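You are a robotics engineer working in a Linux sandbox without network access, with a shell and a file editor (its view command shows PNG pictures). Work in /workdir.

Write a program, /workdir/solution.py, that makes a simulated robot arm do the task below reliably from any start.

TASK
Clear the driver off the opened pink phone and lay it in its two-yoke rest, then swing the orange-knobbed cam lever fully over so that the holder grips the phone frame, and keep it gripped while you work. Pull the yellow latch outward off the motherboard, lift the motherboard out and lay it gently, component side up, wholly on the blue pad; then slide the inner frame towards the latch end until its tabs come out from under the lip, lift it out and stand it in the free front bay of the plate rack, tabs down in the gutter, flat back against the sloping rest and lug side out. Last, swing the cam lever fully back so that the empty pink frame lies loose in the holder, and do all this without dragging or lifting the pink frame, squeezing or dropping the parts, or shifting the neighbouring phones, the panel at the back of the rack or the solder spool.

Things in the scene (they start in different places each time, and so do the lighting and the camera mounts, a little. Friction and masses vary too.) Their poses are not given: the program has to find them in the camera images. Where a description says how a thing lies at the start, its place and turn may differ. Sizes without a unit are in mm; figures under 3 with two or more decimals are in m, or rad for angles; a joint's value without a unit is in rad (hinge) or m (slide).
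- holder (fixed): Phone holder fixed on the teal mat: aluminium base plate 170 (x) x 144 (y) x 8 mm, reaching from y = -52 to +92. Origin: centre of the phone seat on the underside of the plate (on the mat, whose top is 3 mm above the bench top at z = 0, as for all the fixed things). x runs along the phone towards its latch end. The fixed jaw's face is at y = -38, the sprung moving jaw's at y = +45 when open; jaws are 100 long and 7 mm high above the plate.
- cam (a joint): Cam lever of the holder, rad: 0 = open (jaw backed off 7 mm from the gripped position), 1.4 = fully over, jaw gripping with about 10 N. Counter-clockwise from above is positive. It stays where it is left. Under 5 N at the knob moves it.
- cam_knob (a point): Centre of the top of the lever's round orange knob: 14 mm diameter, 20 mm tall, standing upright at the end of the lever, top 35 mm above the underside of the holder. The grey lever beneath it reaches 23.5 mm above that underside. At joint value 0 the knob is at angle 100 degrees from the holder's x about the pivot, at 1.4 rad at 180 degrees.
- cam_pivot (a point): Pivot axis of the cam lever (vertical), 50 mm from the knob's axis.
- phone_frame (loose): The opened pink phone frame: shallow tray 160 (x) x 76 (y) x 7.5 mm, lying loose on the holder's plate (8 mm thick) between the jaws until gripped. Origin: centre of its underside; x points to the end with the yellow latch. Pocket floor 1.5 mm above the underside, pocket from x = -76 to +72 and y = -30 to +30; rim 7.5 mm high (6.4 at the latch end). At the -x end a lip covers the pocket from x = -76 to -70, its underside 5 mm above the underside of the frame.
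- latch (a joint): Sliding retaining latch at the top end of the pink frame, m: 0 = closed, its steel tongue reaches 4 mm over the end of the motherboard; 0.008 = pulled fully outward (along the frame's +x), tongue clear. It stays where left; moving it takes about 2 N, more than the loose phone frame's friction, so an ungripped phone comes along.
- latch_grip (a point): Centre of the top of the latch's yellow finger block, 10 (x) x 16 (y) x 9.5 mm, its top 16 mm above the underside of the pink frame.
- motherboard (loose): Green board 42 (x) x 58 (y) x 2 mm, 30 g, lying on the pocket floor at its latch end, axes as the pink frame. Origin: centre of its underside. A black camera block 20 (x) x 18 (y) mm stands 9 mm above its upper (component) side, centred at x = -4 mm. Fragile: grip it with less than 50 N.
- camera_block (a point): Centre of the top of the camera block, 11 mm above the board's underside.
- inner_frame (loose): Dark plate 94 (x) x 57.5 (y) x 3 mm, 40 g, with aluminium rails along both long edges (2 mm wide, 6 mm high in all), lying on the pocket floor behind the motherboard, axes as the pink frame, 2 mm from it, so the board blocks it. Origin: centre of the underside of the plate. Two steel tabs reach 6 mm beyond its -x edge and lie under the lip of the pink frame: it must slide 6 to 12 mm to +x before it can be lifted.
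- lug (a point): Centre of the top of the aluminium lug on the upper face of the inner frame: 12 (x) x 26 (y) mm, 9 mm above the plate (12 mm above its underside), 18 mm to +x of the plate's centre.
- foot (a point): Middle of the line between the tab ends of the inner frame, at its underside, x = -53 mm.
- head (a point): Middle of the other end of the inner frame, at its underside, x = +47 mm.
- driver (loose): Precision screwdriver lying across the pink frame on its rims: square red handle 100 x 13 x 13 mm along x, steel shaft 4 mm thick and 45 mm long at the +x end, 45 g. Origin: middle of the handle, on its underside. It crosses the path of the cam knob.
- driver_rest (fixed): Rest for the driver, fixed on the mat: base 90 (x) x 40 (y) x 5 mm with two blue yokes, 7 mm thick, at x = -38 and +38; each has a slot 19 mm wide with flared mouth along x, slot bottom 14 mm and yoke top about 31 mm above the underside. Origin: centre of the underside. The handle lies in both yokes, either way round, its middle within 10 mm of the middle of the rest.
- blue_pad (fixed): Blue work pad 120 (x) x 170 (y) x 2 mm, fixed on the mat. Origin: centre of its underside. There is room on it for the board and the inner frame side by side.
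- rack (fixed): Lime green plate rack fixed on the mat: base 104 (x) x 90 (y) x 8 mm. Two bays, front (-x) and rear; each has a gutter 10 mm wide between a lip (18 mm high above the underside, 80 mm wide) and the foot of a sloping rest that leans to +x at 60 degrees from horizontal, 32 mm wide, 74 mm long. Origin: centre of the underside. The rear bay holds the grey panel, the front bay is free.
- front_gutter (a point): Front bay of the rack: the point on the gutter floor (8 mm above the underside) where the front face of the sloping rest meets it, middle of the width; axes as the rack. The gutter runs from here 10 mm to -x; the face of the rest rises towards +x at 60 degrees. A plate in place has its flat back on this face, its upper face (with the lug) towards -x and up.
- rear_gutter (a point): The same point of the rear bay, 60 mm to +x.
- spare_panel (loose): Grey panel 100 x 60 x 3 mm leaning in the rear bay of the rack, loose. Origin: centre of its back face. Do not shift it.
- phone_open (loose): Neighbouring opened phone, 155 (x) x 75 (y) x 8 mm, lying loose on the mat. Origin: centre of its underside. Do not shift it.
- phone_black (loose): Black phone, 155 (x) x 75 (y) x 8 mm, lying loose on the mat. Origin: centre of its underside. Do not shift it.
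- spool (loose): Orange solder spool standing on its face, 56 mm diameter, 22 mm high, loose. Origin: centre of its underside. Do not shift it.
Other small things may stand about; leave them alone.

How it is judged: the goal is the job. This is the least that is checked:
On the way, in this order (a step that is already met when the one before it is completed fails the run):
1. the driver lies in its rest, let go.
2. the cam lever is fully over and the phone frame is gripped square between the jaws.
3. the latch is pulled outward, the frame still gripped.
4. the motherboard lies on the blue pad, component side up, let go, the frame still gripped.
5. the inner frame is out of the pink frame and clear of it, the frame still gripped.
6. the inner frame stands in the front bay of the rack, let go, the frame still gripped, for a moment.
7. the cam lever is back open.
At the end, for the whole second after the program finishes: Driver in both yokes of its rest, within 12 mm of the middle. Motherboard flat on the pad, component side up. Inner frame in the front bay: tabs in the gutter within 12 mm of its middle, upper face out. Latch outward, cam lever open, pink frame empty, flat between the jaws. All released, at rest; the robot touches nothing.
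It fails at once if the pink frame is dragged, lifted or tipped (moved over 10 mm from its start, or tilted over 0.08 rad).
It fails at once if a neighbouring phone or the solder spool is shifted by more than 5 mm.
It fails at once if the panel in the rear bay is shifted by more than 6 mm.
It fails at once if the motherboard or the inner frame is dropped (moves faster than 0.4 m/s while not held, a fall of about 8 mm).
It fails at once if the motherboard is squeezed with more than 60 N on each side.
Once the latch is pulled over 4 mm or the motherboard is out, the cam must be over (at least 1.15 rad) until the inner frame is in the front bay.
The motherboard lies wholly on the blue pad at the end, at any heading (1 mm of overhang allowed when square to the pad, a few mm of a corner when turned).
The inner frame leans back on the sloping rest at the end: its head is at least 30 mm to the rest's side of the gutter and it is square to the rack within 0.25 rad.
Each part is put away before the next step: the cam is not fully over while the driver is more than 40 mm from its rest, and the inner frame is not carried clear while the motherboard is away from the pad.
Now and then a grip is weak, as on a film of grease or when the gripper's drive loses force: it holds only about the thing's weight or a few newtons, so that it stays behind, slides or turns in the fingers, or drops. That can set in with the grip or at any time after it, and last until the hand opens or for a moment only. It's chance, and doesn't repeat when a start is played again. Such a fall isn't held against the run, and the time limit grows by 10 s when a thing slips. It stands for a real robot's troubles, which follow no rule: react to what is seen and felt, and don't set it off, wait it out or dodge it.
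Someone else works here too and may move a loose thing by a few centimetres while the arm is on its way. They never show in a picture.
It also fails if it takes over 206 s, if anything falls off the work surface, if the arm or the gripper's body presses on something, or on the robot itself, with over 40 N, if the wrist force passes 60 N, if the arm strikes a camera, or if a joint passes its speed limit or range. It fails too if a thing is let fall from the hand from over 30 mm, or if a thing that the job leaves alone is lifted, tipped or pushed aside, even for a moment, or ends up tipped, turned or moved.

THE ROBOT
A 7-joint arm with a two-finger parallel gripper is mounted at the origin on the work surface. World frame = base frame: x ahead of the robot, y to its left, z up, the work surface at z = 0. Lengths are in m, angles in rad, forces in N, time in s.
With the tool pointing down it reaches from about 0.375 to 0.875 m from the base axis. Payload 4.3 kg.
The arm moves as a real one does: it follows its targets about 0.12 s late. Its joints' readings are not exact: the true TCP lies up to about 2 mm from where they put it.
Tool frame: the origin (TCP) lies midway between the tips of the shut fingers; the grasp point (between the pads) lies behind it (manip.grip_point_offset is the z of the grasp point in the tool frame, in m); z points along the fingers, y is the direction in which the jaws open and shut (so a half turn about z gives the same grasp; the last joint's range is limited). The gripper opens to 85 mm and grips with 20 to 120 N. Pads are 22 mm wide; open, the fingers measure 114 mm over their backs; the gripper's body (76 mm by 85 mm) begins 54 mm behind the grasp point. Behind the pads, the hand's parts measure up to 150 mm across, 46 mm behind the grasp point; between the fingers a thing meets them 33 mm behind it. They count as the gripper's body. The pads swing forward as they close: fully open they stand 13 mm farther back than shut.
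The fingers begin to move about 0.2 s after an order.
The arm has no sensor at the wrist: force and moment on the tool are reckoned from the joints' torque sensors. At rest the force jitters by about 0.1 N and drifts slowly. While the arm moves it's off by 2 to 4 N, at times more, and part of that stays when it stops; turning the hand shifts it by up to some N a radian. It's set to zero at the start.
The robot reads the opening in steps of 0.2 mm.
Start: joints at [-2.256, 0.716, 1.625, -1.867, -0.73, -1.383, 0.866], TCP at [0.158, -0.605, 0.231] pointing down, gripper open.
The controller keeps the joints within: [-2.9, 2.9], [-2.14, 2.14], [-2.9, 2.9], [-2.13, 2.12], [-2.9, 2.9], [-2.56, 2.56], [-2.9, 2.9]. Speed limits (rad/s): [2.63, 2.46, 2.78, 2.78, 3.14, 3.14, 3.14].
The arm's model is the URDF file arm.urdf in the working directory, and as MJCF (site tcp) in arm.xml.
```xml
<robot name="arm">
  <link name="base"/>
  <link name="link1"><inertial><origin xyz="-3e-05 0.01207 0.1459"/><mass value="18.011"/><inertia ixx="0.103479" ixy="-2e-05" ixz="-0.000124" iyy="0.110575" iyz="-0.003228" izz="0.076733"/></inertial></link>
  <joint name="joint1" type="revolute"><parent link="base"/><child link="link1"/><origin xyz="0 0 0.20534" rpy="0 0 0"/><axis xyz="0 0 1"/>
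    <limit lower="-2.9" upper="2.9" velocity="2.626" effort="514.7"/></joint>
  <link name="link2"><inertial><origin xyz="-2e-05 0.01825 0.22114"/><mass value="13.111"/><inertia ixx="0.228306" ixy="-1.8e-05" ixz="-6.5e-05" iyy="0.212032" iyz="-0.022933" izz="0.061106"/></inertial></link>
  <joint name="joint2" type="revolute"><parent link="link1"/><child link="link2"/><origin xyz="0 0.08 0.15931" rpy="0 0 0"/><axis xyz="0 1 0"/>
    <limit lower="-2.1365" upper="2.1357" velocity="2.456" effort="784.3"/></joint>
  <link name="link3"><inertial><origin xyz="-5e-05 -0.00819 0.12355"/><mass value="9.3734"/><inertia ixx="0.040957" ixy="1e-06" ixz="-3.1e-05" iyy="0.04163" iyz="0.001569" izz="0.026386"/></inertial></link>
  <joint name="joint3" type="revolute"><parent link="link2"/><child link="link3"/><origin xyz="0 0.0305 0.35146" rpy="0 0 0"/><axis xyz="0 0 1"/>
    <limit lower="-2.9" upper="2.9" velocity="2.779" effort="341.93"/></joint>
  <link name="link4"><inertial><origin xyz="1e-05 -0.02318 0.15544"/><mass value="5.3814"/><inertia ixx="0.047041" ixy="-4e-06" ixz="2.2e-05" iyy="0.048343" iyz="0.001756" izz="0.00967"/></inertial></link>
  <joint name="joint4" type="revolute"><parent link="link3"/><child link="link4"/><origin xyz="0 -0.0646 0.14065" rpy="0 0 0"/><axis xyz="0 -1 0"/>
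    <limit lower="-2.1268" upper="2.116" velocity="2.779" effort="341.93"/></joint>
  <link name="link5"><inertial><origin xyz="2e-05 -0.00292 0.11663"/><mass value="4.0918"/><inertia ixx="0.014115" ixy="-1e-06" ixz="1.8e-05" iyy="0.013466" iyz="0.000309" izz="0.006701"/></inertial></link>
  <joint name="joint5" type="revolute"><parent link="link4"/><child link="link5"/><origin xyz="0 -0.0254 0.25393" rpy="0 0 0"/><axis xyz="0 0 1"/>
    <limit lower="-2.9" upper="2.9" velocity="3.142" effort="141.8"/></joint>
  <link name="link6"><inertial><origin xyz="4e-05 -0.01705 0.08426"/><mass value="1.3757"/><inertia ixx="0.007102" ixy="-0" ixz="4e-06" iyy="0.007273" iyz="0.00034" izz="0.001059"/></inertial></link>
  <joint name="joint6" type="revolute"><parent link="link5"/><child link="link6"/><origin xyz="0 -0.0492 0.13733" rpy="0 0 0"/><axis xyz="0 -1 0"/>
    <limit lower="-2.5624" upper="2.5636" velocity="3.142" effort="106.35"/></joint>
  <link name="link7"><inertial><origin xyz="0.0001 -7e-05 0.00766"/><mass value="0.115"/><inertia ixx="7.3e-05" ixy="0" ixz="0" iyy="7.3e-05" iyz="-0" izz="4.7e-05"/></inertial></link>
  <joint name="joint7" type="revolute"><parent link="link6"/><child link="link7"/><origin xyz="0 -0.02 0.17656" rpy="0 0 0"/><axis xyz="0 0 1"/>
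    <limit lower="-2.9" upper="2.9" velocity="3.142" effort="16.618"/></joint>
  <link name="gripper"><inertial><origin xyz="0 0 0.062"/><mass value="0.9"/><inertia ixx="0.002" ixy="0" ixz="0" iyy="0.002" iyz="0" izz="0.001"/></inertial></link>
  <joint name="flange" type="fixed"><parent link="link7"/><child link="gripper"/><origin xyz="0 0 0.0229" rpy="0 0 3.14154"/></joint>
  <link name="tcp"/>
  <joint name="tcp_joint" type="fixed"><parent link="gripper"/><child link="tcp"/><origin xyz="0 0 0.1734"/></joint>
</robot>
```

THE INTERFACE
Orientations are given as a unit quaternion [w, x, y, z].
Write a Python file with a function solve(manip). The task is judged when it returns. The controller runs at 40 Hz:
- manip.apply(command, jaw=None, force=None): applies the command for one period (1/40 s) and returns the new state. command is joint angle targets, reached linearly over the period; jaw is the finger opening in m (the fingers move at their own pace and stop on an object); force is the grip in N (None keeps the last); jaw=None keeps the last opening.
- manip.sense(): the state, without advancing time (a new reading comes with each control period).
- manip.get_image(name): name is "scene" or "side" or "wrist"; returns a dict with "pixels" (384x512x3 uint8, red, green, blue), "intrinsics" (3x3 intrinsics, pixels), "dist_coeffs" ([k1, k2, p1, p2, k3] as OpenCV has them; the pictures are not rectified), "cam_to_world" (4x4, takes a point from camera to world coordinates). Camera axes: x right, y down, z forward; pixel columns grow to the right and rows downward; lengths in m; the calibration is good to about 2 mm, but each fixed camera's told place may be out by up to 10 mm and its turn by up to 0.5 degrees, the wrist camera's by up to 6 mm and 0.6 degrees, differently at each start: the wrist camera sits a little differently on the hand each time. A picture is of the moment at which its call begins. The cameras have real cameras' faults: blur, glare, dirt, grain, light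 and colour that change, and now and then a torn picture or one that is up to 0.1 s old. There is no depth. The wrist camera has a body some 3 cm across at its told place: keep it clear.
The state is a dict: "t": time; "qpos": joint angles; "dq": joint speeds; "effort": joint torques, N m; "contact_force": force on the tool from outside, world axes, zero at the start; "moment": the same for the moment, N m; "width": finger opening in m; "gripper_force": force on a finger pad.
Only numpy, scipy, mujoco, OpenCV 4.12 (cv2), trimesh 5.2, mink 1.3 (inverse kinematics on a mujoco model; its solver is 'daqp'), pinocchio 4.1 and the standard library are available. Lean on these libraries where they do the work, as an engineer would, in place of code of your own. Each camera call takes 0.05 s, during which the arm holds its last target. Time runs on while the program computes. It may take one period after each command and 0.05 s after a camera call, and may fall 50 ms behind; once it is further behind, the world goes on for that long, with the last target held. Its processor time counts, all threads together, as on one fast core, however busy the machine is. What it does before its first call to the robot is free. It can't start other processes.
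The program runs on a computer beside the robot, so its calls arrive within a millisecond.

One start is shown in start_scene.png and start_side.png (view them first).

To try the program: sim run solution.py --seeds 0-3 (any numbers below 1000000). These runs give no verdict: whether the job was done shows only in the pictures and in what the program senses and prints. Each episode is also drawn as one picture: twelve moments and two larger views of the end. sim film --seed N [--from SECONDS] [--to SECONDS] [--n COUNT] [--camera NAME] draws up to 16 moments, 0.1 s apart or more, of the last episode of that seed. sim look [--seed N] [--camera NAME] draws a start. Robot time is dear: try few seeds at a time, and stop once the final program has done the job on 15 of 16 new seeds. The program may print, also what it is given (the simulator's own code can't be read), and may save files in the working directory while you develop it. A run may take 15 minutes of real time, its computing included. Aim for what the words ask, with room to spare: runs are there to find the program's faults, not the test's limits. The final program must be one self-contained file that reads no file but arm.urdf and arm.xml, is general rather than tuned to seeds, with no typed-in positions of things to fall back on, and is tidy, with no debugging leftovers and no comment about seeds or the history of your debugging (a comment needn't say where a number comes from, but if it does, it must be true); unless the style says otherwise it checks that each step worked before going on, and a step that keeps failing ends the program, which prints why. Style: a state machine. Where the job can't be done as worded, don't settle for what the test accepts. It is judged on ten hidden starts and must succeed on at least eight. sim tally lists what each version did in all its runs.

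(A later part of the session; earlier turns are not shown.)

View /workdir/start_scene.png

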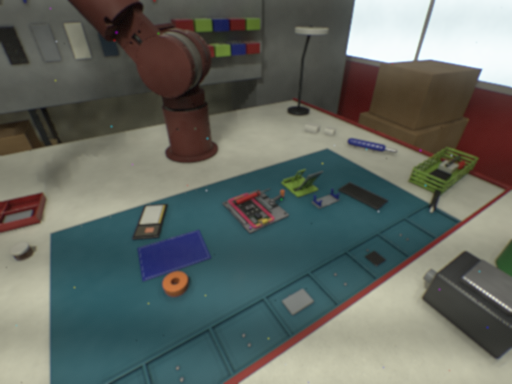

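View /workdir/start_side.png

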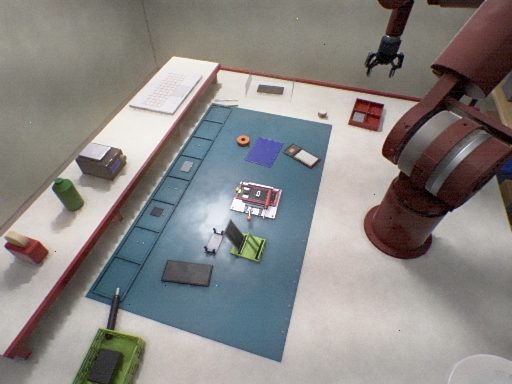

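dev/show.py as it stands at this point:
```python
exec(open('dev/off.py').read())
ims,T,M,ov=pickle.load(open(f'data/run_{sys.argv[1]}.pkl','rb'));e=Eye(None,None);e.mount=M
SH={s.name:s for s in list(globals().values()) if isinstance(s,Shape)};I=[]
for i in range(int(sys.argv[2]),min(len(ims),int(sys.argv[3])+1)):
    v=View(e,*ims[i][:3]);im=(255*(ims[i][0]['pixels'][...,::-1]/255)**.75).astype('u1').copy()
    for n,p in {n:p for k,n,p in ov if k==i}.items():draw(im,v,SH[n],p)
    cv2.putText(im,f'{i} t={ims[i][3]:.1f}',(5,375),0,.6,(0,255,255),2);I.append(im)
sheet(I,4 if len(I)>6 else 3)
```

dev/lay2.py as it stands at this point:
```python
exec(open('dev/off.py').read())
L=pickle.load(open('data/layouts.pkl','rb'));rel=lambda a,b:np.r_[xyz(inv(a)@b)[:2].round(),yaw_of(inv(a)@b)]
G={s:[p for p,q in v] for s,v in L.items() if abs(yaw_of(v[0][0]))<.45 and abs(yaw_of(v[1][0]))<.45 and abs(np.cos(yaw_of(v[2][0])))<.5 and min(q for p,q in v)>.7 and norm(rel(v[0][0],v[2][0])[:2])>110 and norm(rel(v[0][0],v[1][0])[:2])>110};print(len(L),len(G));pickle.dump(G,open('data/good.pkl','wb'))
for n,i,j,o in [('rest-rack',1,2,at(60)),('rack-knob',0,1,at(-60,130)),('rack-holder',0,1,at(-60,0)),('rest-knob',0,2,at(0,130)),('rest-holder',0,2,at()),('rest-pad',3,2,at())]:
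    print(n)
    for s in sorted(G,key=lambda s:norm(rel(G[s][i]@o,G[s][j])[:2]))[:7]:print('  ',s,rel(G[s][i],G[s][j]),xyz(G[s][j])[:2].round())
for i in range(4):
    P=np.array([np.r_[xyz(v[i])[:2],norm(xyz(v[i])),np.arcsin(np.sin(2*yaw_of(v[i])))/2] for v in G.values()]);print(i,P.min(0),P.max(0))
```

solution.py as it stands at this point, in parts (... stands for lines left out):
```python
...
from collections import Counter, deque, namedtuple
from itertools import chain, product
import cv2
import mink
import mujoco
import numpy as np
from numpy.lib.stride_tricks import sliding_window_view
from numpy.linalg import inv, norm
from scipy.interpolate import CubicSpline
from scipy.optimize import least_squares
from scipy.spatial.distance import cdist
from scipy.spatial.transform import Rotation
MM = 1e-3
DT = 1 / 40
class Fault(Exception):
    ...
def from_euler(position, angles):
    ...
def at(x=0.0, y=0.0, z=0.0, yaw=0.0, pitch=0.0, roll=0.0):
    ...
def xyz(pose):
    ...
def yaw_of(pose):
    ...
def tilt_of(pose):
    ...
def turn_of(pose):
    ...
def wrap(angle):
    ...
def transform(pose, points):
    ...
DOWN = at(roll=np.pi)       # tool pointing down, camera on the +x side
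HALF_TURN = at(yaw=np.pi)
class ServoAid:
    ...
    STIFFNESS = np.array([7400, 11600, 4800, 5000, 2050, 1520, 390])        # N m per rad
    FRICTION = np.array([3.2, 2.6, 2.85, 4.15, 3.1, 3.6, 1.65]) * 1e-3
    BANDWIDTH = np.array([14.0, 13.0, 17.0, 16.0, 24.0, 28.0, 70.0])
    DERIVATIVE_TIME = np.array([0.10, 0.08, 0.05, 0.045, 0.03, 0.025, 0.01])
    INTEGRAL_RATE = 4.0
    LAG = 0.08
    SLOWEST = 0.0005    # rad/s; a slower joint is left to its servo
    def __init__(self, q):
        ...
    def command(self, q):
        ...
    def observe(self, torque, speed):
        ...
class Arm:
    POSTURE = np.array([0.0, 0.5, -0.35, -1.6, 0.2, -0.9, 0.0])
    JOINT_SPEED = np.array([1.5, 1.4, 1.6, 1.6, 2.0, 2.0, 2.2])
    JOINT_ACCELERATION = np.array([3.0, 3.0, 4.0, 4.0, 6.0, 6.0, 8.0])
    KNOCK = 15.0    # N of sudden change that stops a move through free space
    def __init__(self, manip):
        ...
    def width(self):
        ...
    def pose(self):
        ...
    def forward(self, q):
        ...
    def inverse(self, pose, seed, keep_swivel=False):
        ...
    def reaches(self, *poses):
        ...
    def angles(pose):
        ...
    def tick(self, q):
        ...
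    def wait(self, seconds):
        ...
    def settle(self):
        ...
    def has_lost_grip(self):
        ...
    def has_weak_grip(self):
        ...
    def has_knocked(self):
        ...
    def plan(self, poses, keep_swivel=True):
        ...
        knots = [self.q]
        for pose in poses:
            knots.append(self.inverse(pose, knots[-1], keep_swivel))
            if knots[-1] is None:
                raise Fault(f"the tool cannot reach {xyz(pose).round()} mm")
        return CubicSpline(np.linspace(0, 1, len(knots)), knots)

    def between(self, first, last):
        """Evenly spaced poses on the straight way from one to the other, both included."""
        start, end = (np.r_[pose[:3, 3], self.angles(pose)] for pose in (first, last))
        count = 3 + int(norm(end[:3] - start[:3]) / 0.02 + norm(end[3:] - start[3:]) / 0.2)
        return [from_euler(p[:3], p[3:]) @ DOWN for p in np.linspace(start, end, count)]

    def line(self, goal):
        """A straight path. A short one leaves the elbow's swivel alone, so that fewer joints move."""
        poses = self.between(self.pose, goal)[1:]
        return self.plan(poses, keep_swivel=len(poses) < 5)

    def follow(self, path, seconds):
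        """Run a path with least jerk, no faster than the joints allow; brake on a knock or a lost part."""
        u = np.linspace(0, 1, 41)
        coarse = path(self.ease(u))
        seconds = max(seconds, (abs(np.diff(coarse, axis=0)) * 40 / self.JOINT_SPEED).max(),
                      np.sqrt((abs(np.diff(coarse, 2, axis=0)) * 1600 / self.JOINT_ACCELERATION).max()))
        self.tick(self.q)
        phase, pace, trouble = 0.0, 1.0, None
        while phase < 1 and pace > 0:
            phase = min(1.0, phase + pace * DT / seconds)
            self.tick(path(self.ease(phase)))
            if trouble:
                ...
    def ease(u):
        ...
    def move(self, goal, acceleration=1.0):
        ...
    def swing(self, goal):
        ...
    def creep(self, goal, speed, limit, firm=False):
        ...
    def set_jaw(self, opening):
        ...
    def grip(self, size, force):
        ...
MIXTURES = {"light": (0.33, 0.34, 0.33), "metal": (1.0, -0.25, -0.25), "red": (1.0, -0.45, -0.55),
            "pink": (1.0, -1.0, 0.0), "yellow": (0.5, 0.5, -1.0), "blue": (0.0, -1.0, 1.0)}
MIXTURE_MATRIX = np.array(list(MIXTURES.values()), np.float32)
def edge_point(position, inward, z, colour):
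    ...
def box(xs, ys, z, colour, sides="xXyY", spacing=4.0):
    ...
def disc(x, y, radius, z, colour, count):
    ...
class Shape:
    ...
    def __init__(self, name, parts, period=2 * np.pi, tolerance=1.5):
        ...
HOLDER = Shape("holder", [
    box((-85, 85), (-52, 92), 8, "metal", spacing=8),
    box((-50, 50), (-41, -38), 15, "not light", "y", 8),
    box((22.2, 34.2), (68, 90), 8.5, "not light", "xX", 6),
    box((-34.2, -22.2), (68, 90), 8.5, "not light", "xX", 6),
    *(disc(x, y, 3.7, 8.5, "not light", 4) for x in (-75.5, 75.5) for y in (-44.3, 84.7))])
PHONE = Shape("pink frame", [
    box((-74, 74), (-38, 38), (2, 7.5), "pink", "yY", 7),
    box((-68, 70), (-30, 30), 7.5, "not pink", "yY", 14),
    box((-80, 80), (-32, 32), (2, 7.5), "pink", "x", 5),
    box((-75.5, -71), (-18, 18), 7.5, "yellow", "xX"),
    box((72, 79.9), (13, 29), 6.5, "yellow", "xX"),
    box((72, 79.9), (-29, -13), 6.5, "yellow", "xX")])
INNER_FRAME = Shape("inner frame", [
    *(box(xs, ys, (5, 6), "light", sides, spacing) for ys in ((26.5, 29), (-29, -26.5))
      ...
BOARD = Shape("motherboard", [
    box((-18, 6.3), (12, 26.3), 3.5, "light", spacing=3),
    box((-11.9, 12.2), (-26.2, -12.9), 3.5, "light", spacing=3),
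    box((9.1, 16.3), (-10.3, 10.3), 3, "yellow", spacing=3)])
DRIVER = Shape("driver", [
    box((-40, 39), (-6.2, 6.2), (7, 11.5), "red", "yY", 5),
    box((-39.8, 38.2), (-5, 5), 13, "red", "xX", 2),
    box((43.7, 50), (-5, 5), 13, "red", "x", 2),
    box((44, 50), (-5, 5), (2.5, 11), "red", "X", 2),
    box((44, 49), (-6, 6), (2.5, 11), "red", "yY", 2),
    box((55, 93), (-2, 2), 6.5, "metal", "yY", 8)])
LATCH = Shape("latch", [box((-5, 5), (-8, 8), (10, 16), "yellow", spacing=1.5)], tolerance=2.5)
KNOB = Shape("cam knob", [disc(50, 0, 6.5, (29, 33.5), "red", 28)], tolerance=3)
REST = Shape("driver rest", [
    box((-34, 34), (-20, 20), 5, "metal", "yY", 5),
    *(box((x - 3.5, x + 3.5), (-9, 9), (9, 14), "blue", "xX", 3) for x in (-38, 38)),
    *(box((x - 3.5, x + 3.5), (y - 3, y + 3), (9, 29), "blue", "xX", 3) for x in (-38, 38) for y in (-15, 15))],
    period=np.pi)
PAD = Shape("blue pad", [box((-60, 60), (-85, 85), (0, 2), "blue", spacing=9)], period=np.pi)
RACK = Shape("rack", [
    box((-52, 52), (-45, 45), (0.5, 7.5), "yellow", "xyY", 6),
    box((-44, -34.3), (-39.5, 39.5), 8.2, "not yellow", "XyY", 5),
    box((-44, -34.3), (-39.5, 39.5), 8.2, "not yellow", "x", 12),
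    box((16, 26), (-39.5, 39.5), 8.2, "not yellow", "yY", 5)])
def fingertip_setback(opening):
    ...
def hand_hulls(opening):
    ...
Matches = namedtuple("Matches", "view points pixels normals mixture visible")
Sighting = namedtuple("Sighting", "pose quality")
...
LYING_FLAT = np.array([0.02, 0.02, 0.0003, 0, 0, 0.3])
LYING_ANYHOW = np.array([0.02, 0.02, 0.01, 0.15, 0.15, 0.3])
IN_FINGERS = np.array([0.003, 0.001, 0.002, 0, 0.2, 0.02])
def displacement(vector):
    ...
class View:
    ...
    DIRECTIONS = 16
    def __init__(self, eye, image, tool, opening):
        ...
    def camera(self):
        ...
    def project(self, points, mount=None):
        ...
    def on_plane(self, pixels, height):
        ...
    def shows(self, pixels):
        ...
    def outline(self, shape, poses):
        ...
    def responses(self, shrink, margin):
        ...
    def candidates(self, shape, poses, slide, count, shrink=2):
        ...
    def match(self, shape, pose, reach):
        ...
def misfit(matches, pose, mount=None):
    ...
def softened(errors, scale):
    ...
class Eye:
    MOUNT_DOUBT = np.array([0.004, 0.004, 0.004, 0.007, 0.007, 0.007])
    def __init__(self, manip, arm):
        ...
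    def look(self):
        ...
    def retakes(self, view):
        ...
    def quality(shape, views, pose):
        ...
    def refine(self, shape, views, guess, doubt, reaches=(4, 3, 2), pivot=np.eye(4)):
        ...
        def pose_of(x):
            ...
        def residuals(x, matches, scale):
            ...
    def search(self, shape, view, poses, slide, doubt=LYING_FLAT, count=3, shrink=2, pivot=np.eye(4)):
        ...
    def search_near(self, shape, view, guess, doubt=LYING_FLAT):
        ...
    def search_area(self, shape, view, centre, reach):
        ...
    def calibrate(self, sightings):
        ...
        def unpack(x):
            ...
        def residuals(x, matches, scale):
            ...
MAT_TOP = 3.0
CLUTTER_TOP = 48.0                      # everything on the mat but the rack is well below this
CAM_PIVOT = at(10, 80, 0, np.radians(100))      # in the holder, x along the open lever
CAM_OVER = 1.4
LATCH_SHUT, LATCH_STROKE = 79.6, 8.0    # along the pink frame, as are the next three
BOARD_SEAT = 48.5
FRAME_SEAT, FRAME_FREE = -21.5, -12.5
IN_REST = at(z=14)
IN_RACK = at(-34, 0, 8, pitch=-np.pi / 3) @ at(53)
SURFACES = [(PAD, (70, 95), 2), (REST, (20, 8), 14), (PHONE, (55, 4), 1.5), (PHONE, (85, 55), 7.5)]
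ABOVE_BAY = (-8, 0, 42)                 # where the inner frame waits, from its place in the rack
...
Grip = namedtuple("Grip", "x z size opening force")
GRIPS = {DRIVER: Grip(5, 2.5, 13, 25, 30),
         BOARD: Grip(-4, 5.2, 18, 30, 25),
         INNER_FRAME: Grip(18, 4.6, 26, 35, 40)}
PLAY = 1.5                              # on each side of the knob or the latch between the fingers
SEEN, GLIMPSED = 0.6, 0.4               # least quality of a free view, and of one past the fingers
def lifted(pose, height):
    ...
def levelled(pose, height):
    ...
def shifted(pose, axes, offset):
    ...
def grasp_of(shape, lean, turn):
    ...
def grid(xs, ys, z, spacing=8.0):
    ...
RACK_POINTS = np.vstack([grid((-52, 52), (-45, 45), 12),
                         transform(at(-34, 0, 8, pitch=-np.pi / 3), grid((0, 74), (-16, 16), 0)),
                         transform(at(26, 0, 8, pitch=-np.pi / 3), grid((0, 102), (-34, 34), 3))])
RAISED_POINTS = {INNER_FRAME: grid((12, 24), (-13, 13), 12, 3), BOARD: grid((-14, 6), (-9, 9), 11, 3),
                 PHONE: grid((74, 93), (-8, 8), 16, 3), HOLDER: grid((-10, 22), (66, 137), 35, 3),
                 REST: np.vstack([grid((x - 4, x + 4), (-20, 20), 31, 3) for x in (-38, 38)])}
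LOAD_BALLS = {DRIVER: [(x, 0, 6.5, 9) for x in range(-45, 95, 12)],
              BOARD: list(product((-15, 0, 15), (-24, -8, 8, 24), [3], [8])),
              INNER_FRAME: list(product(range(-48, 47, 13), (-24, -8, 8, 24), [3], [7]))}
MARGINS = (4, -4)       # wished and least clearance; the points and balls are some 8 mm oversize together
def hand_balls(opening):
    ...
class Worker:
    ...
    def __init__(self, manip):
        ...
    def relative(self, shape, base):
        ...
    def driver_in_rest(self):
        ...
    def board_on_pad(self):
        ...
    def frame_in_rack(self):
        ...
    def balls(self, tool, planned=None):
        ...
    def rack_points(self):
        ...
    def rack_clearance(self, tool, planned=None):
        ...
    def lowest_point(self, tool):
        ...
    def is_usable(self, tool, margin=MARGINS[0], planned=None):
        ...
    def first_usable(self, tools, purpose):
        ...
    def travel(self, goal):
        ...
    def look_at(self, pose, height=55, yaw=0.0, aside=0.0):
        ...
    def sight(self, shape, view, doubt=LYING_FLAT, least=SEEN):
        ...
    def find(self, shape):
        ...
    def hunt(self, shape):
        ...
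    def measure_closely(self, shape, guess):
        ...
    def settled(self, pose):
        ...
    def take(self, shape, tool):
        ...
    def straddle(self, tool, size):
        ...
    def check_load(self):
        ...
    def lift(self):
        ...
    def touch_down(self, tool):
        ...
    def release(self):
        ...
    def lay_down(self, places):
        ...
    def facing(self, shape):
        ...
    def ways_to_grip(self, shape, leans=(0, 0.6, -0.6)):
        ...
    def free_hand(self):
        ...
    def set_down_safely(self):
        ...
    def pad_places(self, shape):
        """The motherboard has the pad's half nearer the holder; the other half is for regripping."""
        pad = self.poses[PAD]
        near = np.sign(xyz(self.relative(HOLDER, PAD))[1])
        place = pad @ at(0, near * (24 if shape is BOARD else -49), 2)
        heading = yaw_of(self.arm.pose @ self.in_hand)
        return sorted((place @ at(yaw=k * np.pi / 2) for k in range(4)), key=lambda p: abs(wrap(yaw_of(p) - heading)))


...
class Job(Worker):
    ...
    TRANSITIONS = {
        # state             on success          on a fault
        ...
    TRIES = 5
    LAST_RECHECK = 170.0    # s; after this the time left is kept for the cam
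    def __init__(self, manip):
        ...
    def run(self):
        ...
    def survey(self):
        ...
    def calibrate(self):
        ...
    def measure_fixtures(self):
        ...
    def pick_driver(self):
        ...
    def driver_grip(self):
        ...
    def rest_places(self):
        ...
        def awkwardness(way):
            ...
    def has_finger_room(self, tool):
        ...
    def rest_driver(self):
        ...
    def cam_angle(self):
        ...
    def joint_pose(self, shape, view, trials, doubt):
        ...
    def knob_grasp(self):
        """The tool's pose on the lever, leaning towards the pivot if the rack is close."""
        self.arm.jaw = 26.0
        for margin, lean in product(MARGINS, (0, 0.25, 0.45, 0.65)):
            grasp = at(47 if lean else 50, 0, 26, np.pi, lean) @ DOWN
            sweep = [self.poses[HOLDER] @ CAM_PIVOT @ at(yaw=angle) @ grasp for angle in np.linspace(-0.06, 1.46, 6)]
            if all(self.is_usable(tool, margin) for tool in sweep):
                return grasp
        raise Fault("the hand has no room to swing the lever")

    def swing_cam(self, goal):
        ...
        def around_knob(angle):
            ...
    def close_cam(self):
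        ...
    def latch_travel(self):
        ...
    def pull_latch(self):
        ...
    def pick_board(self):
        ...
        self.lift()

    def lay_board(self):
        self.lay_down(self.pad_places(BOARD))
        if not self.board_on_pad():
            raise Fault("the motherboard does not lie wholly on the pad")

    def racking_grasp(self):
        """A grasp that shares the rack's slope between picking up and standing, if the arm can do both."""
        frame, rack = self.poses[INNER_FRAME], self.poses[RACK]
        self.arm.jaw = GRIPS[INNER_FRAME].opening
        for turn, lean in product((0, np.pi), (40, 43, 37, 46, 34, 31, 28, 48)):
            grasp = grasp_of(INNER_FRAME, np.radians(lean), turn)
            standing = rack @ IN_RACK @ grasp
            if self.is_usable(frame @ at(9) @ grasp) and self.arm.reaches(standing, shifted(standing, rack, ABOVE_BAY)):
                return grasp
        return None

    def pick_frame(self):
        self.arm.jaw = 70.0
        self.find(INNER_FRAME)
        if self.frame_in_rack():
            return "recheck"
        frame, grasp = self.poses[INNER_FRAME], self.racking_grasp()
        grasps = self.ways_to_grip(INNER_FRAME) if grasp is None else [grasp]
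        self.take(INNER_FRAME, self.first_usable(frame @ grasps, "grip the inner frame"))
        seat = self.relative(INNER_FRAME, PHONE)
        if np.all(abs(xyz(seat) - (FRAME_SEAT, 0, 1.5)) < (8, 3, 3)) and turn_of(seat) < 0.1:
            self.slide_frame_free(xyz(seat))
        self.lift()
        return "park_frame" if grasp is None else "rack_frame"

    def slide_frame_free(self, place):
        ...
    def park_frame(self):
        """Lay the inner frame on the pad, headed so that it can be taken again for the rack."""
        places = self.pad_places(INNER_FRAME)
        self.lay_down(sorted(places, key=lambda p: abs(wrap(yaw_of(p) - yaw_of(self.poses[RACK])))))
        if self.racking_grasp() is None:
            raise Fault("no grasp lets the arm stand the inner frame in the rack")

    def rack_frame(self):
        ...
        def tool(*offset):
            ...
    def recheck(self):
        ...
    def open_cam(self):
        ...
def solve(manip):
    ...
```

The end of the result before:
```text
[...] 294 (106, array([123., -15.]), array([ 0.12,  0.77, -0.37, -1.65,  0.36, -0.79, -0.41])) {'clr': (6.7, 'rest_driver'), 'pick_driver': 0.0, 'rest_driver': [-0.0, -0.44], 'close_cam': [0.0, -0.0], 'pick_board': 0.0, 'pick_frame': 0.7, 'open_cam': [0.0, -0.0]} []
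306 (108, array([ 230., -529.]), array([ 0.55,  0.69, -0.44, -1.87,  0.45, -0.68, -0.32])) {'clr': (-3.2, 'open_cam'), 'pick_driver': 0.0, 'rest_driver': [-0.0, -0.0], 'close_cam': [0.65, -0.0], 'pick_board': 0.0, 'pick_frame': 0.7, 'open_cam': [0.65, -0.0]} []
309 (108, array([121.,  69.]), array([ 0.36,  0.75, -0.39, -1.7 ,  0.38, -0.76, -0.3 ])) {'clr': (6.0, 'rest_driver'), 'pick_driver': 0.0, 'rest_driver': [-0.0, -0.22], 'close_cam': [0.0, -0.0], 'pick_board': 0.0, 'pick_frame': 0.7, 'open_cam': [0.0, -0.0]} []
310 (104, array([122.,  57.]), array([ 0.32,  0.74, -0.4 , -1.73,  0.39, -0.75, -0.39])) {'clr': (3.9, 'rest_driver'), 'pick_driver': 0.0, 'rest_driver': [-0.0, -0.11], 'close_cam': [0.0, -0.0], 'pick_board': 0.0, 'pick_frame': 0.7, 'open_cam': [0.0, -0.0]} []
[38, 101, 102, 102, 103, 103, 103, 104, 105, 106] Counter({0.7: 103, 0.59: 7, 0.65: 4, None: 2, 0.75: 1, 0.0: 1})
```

```bash
cd /workdir; cat > dev/t258.py <<'P'
exec(open('dev/off.py').read())
class M:
    def sense(s):return dict(qpos=np.zeros(7),contact_force=np.zeros(3),width=.08)
arm=Arm(M())
G=pickle.load(open('data/good.pkl','rb'))
r=np.array([np.r_[xyz(v[1])[:2]-(12,0)] for v in G.values()]);print(np.sort(r[:,0])[:12],np.sort(norm(r,axis=1))[:12]);print([s for s,v in G.items() if xyz(v[1])[0]<425])
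for rack in at(377,228,3,.04),at(390,-228,3,.04):
  for lean in 40,43,46,48:
    st=rack@IN_RACK@grasp_of(INNER_FRAME,np.radians(lean),0)
    for p in st,shifted(st,rack,ABOVE_BAY):
        seed=arm.POSTURE.copy();b=np.arctan2(p[1,3],p[0,3]);seed[[0,6]]=b,b
        print(lean,xyz(p),arm.inverse(p,seed))
P
python dev/t258.py; sim look --seed 258 --camera side; sim look --seed 276 --camera side
```

```text
[358.82 359.15 366.24 372.45 375.42 376.52 376.96 377.48 383.69 386.34 389.97 390.62] [438.29 441.31 451.67 454.95 456.88 465.77 467.33 478.72 487.57 487.67 489.62 490.16]
[286, 294, 261, 210, 313, 319, 309, 39, 279, 223, 258, 247, 17, 12, 1, 203, 280, 255, 32, 30, 310, 8, 22, 254, 241, 205]
40 [364.19 227.49  71.03] [ 1.38  0.89 -0.86 -2.09  1.35 -0.39 -0.48]
40 [356.2  227.17 113.03] [ 1.48  0.83 -0.93 -2.09  1.13 -0.43 -0.25]
43 [364.01 227.48  71.57] [ 1.3   0.8  -0.72 -2.09  1.06 -0.33 -0.23]
43 [356.01 227.16 113.57] [ 1.41  0.74 -0.81 -2.09  0.88 -0.4  -0.04]
46 [363.85 227.47  72.13] [ 1.23  0.74 -0.62 -2.09  0.83 -0.33 -0.04]
46 [355.86 227.15 114.13] [ 1.33  0.67 -0.7  -2.09  0.68 -0.4   0.13]
48 [363.77 227.47  72.5 ] [ 1.18  0.71 -0.56 -2.09  0.7  -0.34  0.07]
48 [355.77 227.15 114.5 ] [ 1.27  0.63 -0.63 -2.09  0.56 -0.42  0.22]
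40 [ 377.19 -228.51   71.03] [-0.33  0.68 -0.55 -2.09  1.33 -0.6  -1.96]
40 [ 369.2  -228.83  113.03] [-0.29  0.57 -0.57 -2.09  1.14 -0.6  -1.76]
43 [ 377.01 -228.52   71.57] [-0.32  0.64 -0.46 -2.08  1.14 -0.51 -1.74]
43 [ 369.01 -228.84  113.57] [-0.29  0.53 -0.48 -2.08  0.95 -0.54 -1.54]
46 [ 376.85 -228.53   72.13] [-0.27  0.65 -0.47 -2.05  1.01 -0.51 -1.57]
46 [ 368.86 -228.85  114.13] [-0.24  0.54 -0.48 -2.06  0.83 -0.55 -1.39]
48 [ 376.77 -228.53   72.5 ] [-0.24  0.65 -0.47 -2.03  0.93 -0.52 -1.46]
48 [ 368.77 -228.85  114.5 ] [-0.21  0.55 -0.48 -2.04  0.76 -0.56 -1.29]
picture: /workdir/pics/look_177.png
picture: /workdir/pics/look_178.png
```

View /workdir/pics/look_178.png

```bash
cd /workdir; sed -i 's/for lean in 40,43,46,48/for lean in 28,31,34,37/' dev/t258.py; cat >> dev/t258.py <<'P'
for lean in 31,34,37,40:
    p=at(610,-57,12.5,-.1)@at(-12.5)@grasp_of(INNER_FRAME,np.radians(lean),0);print(lean,arm.inverse(p,arm.POSTURE))
print(np.sort([xyz(v[0])[0]-12 for v in G.values()])[-12:])
P
python dev/t258.py
```

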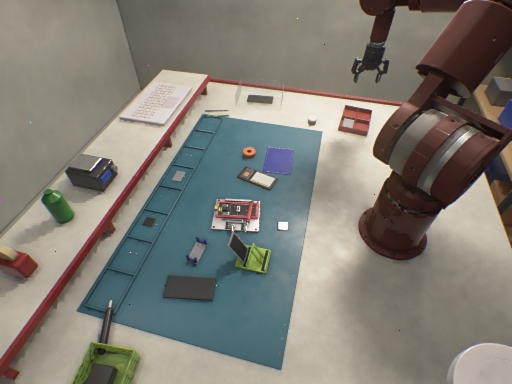

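```text
[358.82 359.15 366.24 372.45 375.42 376.52 376.96 377.48 383.69 386.34 389.97 390.62] [438.29 441.31 451.67 454.95 456.88 465.77 467.33 478.72 487.57 487.67 489.62 490.16]
[286, 294, 261, 210, 313, 319, 309, 39, 279, 223, 258, 247, 17, 12, 1, 203, 280, 255, 32, 30, 310, 8, 22, 254, 241, 205]
28 [365.2  227.53  68.96] None
28 [357.2  227.21 110.96] None
31 [364.91 227.52  69.45] None
31 [356.91 227.2  111.45] None
34 [364.64 227.51  69.97] None
34 [356.65 227.19 111.97] None
37 [364.4  227.5   70.49] None
37 [356.41 227.18 112.49] [ 1.56  1.05 -1.16 -2.09  1.48 -0.63 -0.52]
28 [ 378.2  -228.47   68.96] None
28 [ 370.2  -228.79  110.96] None
31 [ 377.91 -228.48   69.45] None
31 [ 369.91 -228.8   111.45] None
34 [ 377.64 -228.49   69.97] [-0.18  1.05 -1.03 -2.09  1.73 -1.14 -2.3 ]
34 [ 369.65 -228.81  111.97] [-0.2   0.83 -0.94 -2.09  1.55 -0.98 -2.18]
37 [ 377.4  -228.5    70.49] [-0.27  0.8  -0.73 -2.09  1.53 -0.78 -2.16]
37 [ 369.41 -228.82  112.49] [-0.26  0.66 -0.71 -2.09  1.34 -0.73 -1.99]
31 [-0.    1.23 -0.08 -0.85  0.1  -1.6   0.02]
34 [-0.02  1.28 -0.05 -0.76  0.08 -1.69  0.04]
37 [-0.03  1.33 -0.01 -0.67  0.05 -1.79  0.06]
40 [-0.05  1.38  0.04 -0.57  0.   -1.89  0.08]
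[614.83 615.54 615.85 616.4  621.59 624.22 629.47 630.88 633.62 636.34 644.58 645.1 ]
```

```bash
cd /workdir; python - <<'P'
exec(open('dev/ed.py').read())
between(A,'    def between(self','    def line(','''    def between(self, first, last):
        """Evenly spaced poses on the straight way from one to the other, both included.

        The lean changes in world axes, so that a leaning hand does not sweep a cone as it turns.
        """
        def coordinates(pose):
            yaw, pitch, roll = self.angles(pose)
            return np.r_[pose[:3, 3], yaw, at(yaw=yaw)[:2, :2] @ (roll, pitch)]

        def pose_of(p):
            roll, pitch = at(yaw=-p[3])[:2, :2] @ p[4:]
            return from_euler(p[:3], (p[3], pitch, roll)) @ DOWN

        start, end = coordinates(first), coordinates(last)
        count = 3 + int(norm(end[:3] - start[:3]) / 0.02 + norm(end[3:] - start[3:]) / 0.2)
        return [pose_of(p) for p in np.linspace(start, end, count)]

''')
edit(J,('''        for margin, lean in product(MARGINS, (0, 0.25, 0.45, 0.65)):
            grasp = at(47 if lean else 50, 0, 26, np.pi, lean) @ DOWN
''','''        for margin, skew, lean in product(MARGINS, (0, -0.5), (0, 0.25, 0.45, 0.65)):
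            grasp = at(50, 0, 26, np.pi + skew) @ at(3 if lean else 0, pitch=lean) @ DOWN
'''),
('''leaning towards the pivot if the rack is close''','''leaning and turned away if the rack is close'''),
('''The motherboard has the pad's half nearer the holder; the other half is for regripping.''','''The pad's half nearer the robot is for regripping; the motherboard has the other half.'''),
('''        near = np.sign(xyz(self.relative(HOLDER, PAD))[1])
        place = pad @ at(0, near * (24 if shape is BOARD else -49), 2)''','''        near = np.copysign(1, xyz(inv(pad))[1])
        place = pad @ at(0, near * (-34 if shape is BOARD else 47), 2)'''),
('''    def racking_grasp(self):''','''    def racking_grasp(self, frame):'''),
('''        frame, rack = self.poses[INNER_FRAME], self.poses[RACK]
''','''        rack = self.poses[RACK]
'''),
('''        frame, grasp = self.poses[INNER_FRAME], self.racking_grasp()
''','''        frame = self.poses[INNER_FRAME]
        grasp = self.racking_grasp(frame)
'''),
('''        places = self.pad_places(INNER_FRAME)
        self.lay_down(sorted(places, key=lambda p: abs(wrap(yaw_of(p) - yaw_of(self.poses[RACK])))))
        if self.racking_grasp() is None:
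            raise Fault("no grasp lets the arm stand the inner frame in the rack")
''','''        square = min(self.pad_places(INNER_FRAME), key=lambda p: abs(wrap(yaw_of(p) - yaw_of(self.poses[RACK]))))
        places = [square @ at(yaw=yaw) for yaw in (0, 0.3, -0.3)]
        places = [place for place in places if self.racking_grasp(place) is not None]
        if not places:
            raise Fault("no grasp lets the arm stand the inner frame in the rack")
        self.lay_down(places)
'''),
('''        self.arm.jaw = GRIPS[INNER_FRAME].opening
        for turn, lean''','''        for turn, lean'''),
('''        grasp = self.racking_grasp(frame)
''','''        self.arm.jaw = GRIPS[INNER_FRAME].opening
        grasp = self.racking_grasp(frame)
'''),
)
P
OMP_NUM_THREADS=1 python dev/dry.py | sed 's/array(\[[^]]*\]))/)/' | cut -c1-330
```

```text
12 (108, array([102., -87.]), ) {'clr': (5.4, 'rest_driver'), 'pick_driver': 0.0, 'rest_driver': [-0.0, -0.0], 'close_cam': [0.0, -0.0], 'pick_board': 0.0, 'pick_frame': 0.7, 'open_cam': [0.0, -0.0]} []
45 (107, array([106.,  -7.]), ) {'clr': (7.8, 'pick_driver'), 'pick_driver': 0.6, 'rest_driver': [-0.46, 0.75], 'close_cam': [0.0, -0.0], 'pick_board': 0.0, 'pick_frame': 0.7, 'open_cam': [0.0, -0.0]} []
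201 (105, array([128., -15.]), ) {'clr': (11.7, 'rest_driver'), 'pick_driver': 0.0, 'rest_driver': [-0.0, -0.44], 'close_cam': [0.25, -0.0], 'pick_board': 0.0, 'pick_frame': 0.7, 'open_cam': [0.25, -0.0]} []
222 (105, array([ 137., -548.]), ) {'clr': (8.7, 'close_cam'), 'pick_driver': 0.0, 'rest_driver': [-0.0, 0.0], 'close_cam': [0.25, -0.0], 'pick_board': 0.0, 'pick_frame': 0.59, 'open_cam': [0.25, -0.0]} []
234 (105, array([113.,  15.]), ) {'clr': (6.5, 'rest_driver'), 'pick_driver': 0.0, 'rest_driver': [-0.0, -0.55], 'close_cam': [0.0, -0.0], 'pick_board': 0.0, 'pick_frame': 0.7, 'open_cam': [0.0, -0.0]} []
235 (105, array([104.,  -3.]), ) {'clr': (3.7, 'rest_driver'), 'pick_driver': 0.6, 'rest_driver': [-0.46, -0.75], 'close_cam': [0.0, -0.0], 'pick_board': 0.0, 'pick_frame': 0.7, 'open_cam': [0.0, -0.0]} []
255 (107, array([239.,   5.]), ) {'clr': (17.2, 'rack_frame'), 'pick_driver': 0.0, 'rest_driver': [-0.0, 0.0], 'close_cam': [0.25, -0.0], 'pick_board': 0.0, 'pick_frame': 0.75, 'open_cam': [0.25, -0.0]} []
257 (106, array([103.,   3.]), ) {'clr': (-0.8, 'rest_driver'), 'pick_driver': 0.0, 'rest_driver': [-0.0, -0.55], 'close_cam': [0.0, -0.0], 'pick_board': 0.0, 'pick_frame': 0.7, 'open_cam': [0.0, -0.0]} []
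258 (119, array([121., -43.]), ) {'clr': (6.0, 'rest_driver'), 'pick_driver': 0.0, 'rest_driver': [-0.0, -0.44], 'close_cam': [0.0, -0.0], 'pick_board': 0.0, 'pick_frame': 0.75, 'open_cam': [0.0, -0.0]} ['  76.3 s  park_frame']
268 (101, array([  57., -543.]), ) {'clr': (7.7, 'close_cam'), 'pick_driver': 0.0, 'rest_driver': [-0.0, -0.0], 'close_cam': [0.0, -0.0], 'pick_board': 0.0, 'pick_frame': 0.7, 'open_cam': [0.0, -0.0]} []
276 (108, array([184.,  23.]), ) {'clr': (8.1, 'open_cam'), 'pick_driver': 0.0, 'rest_driver': [-0.0, 0.0], 'close_cam': [0.45, -0.0], 'pick_board': 0.0, 'pick_frame': 0.7, 'open_cam': [0.45, -0.0]} []
277 (104, array([136., -76.]), ) {'clr': (4.4, 'rest_driver'), 'pick_driver': 0.0, 'rest_driver': [-0.0, 0.0], 'close_cam': [0.0, -0.0], 'pick_board': 0.0, 'pick_frame': 0.7, 'open_cam': [0.0, -0.0]} []
290 (106, array([124.,  -6.]), ) {'clr': (7.9, 'rest_driver'), 'pick_driver': 0.0, 'rest_driver': [-0.0, -0.44], 'close_cam': [0.0, -0.0], 'pick_board': 0.0, 'pick_frame': 0.7, 'open_cam': [0.0, -0.0]} []
291 (101, array([141., -60.]), ) {'clr': (6.5, 'rest_driver'), 'pick_driver': 0.0, 'rest_driver': [-0.0, 0.0], 'close_cam': [0.0, -0.0], 'pick_board': 0.0, 'pick_frame': 0.7, 'open_cam': [0.0, -0.0]} []
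294 (107, array([123., -15.]), ) {'clr': (6.7, 'rest_driver'), 'pick_driver': 0.0, 'rest_driver': [-0.0, -0.44], 'close_cam': [0.0, -0.0], 'pick_board': 0.0, 'pick_frame': 0.7, 'open_cam': [0.0, -0.0]} []
306 (105, array([ 230., -529.]), ) {'clr': (7.1, 'calibrate'), 'pick_driver': 0.0, 'rest_driver': [-0.0, -0.0], 'close_cam': [0.25, -0.0], 'pick_board': 0.0, 'pick_frame': 0.7, 'open_cam': [0.25, -0.0]} []
309 (108, array([121.,  69.]), ) {'clr': (6.0, 'rest_driver'), 'pick_driver': 0.0, 'rest_driver': [-0.0, -0.22], 'close_cam': [0.0, -0.0], 'pick_board': 0.0, 'pick_frame': 0.7, 'open_cam': [0.0, -0.0]} []
310 (104, array([122.,  57.]), ) {'clr': (3.9, 'rest_driver'), 'pick_driver': 0.0, 'rest_driver': [-0.0, -0.11], 'close_cam': [0.0, -0.0], 'pick_board': 0.0, 'pick_frame': 0.7, 'open_cam': [0.0, -0.0]} []
[99, 102, 102, 102, 103, 103, 104, 105, 105, 107] Counter({0.7: 105, 0.59: 7, 0.65: 4, 0.75: 2})
```

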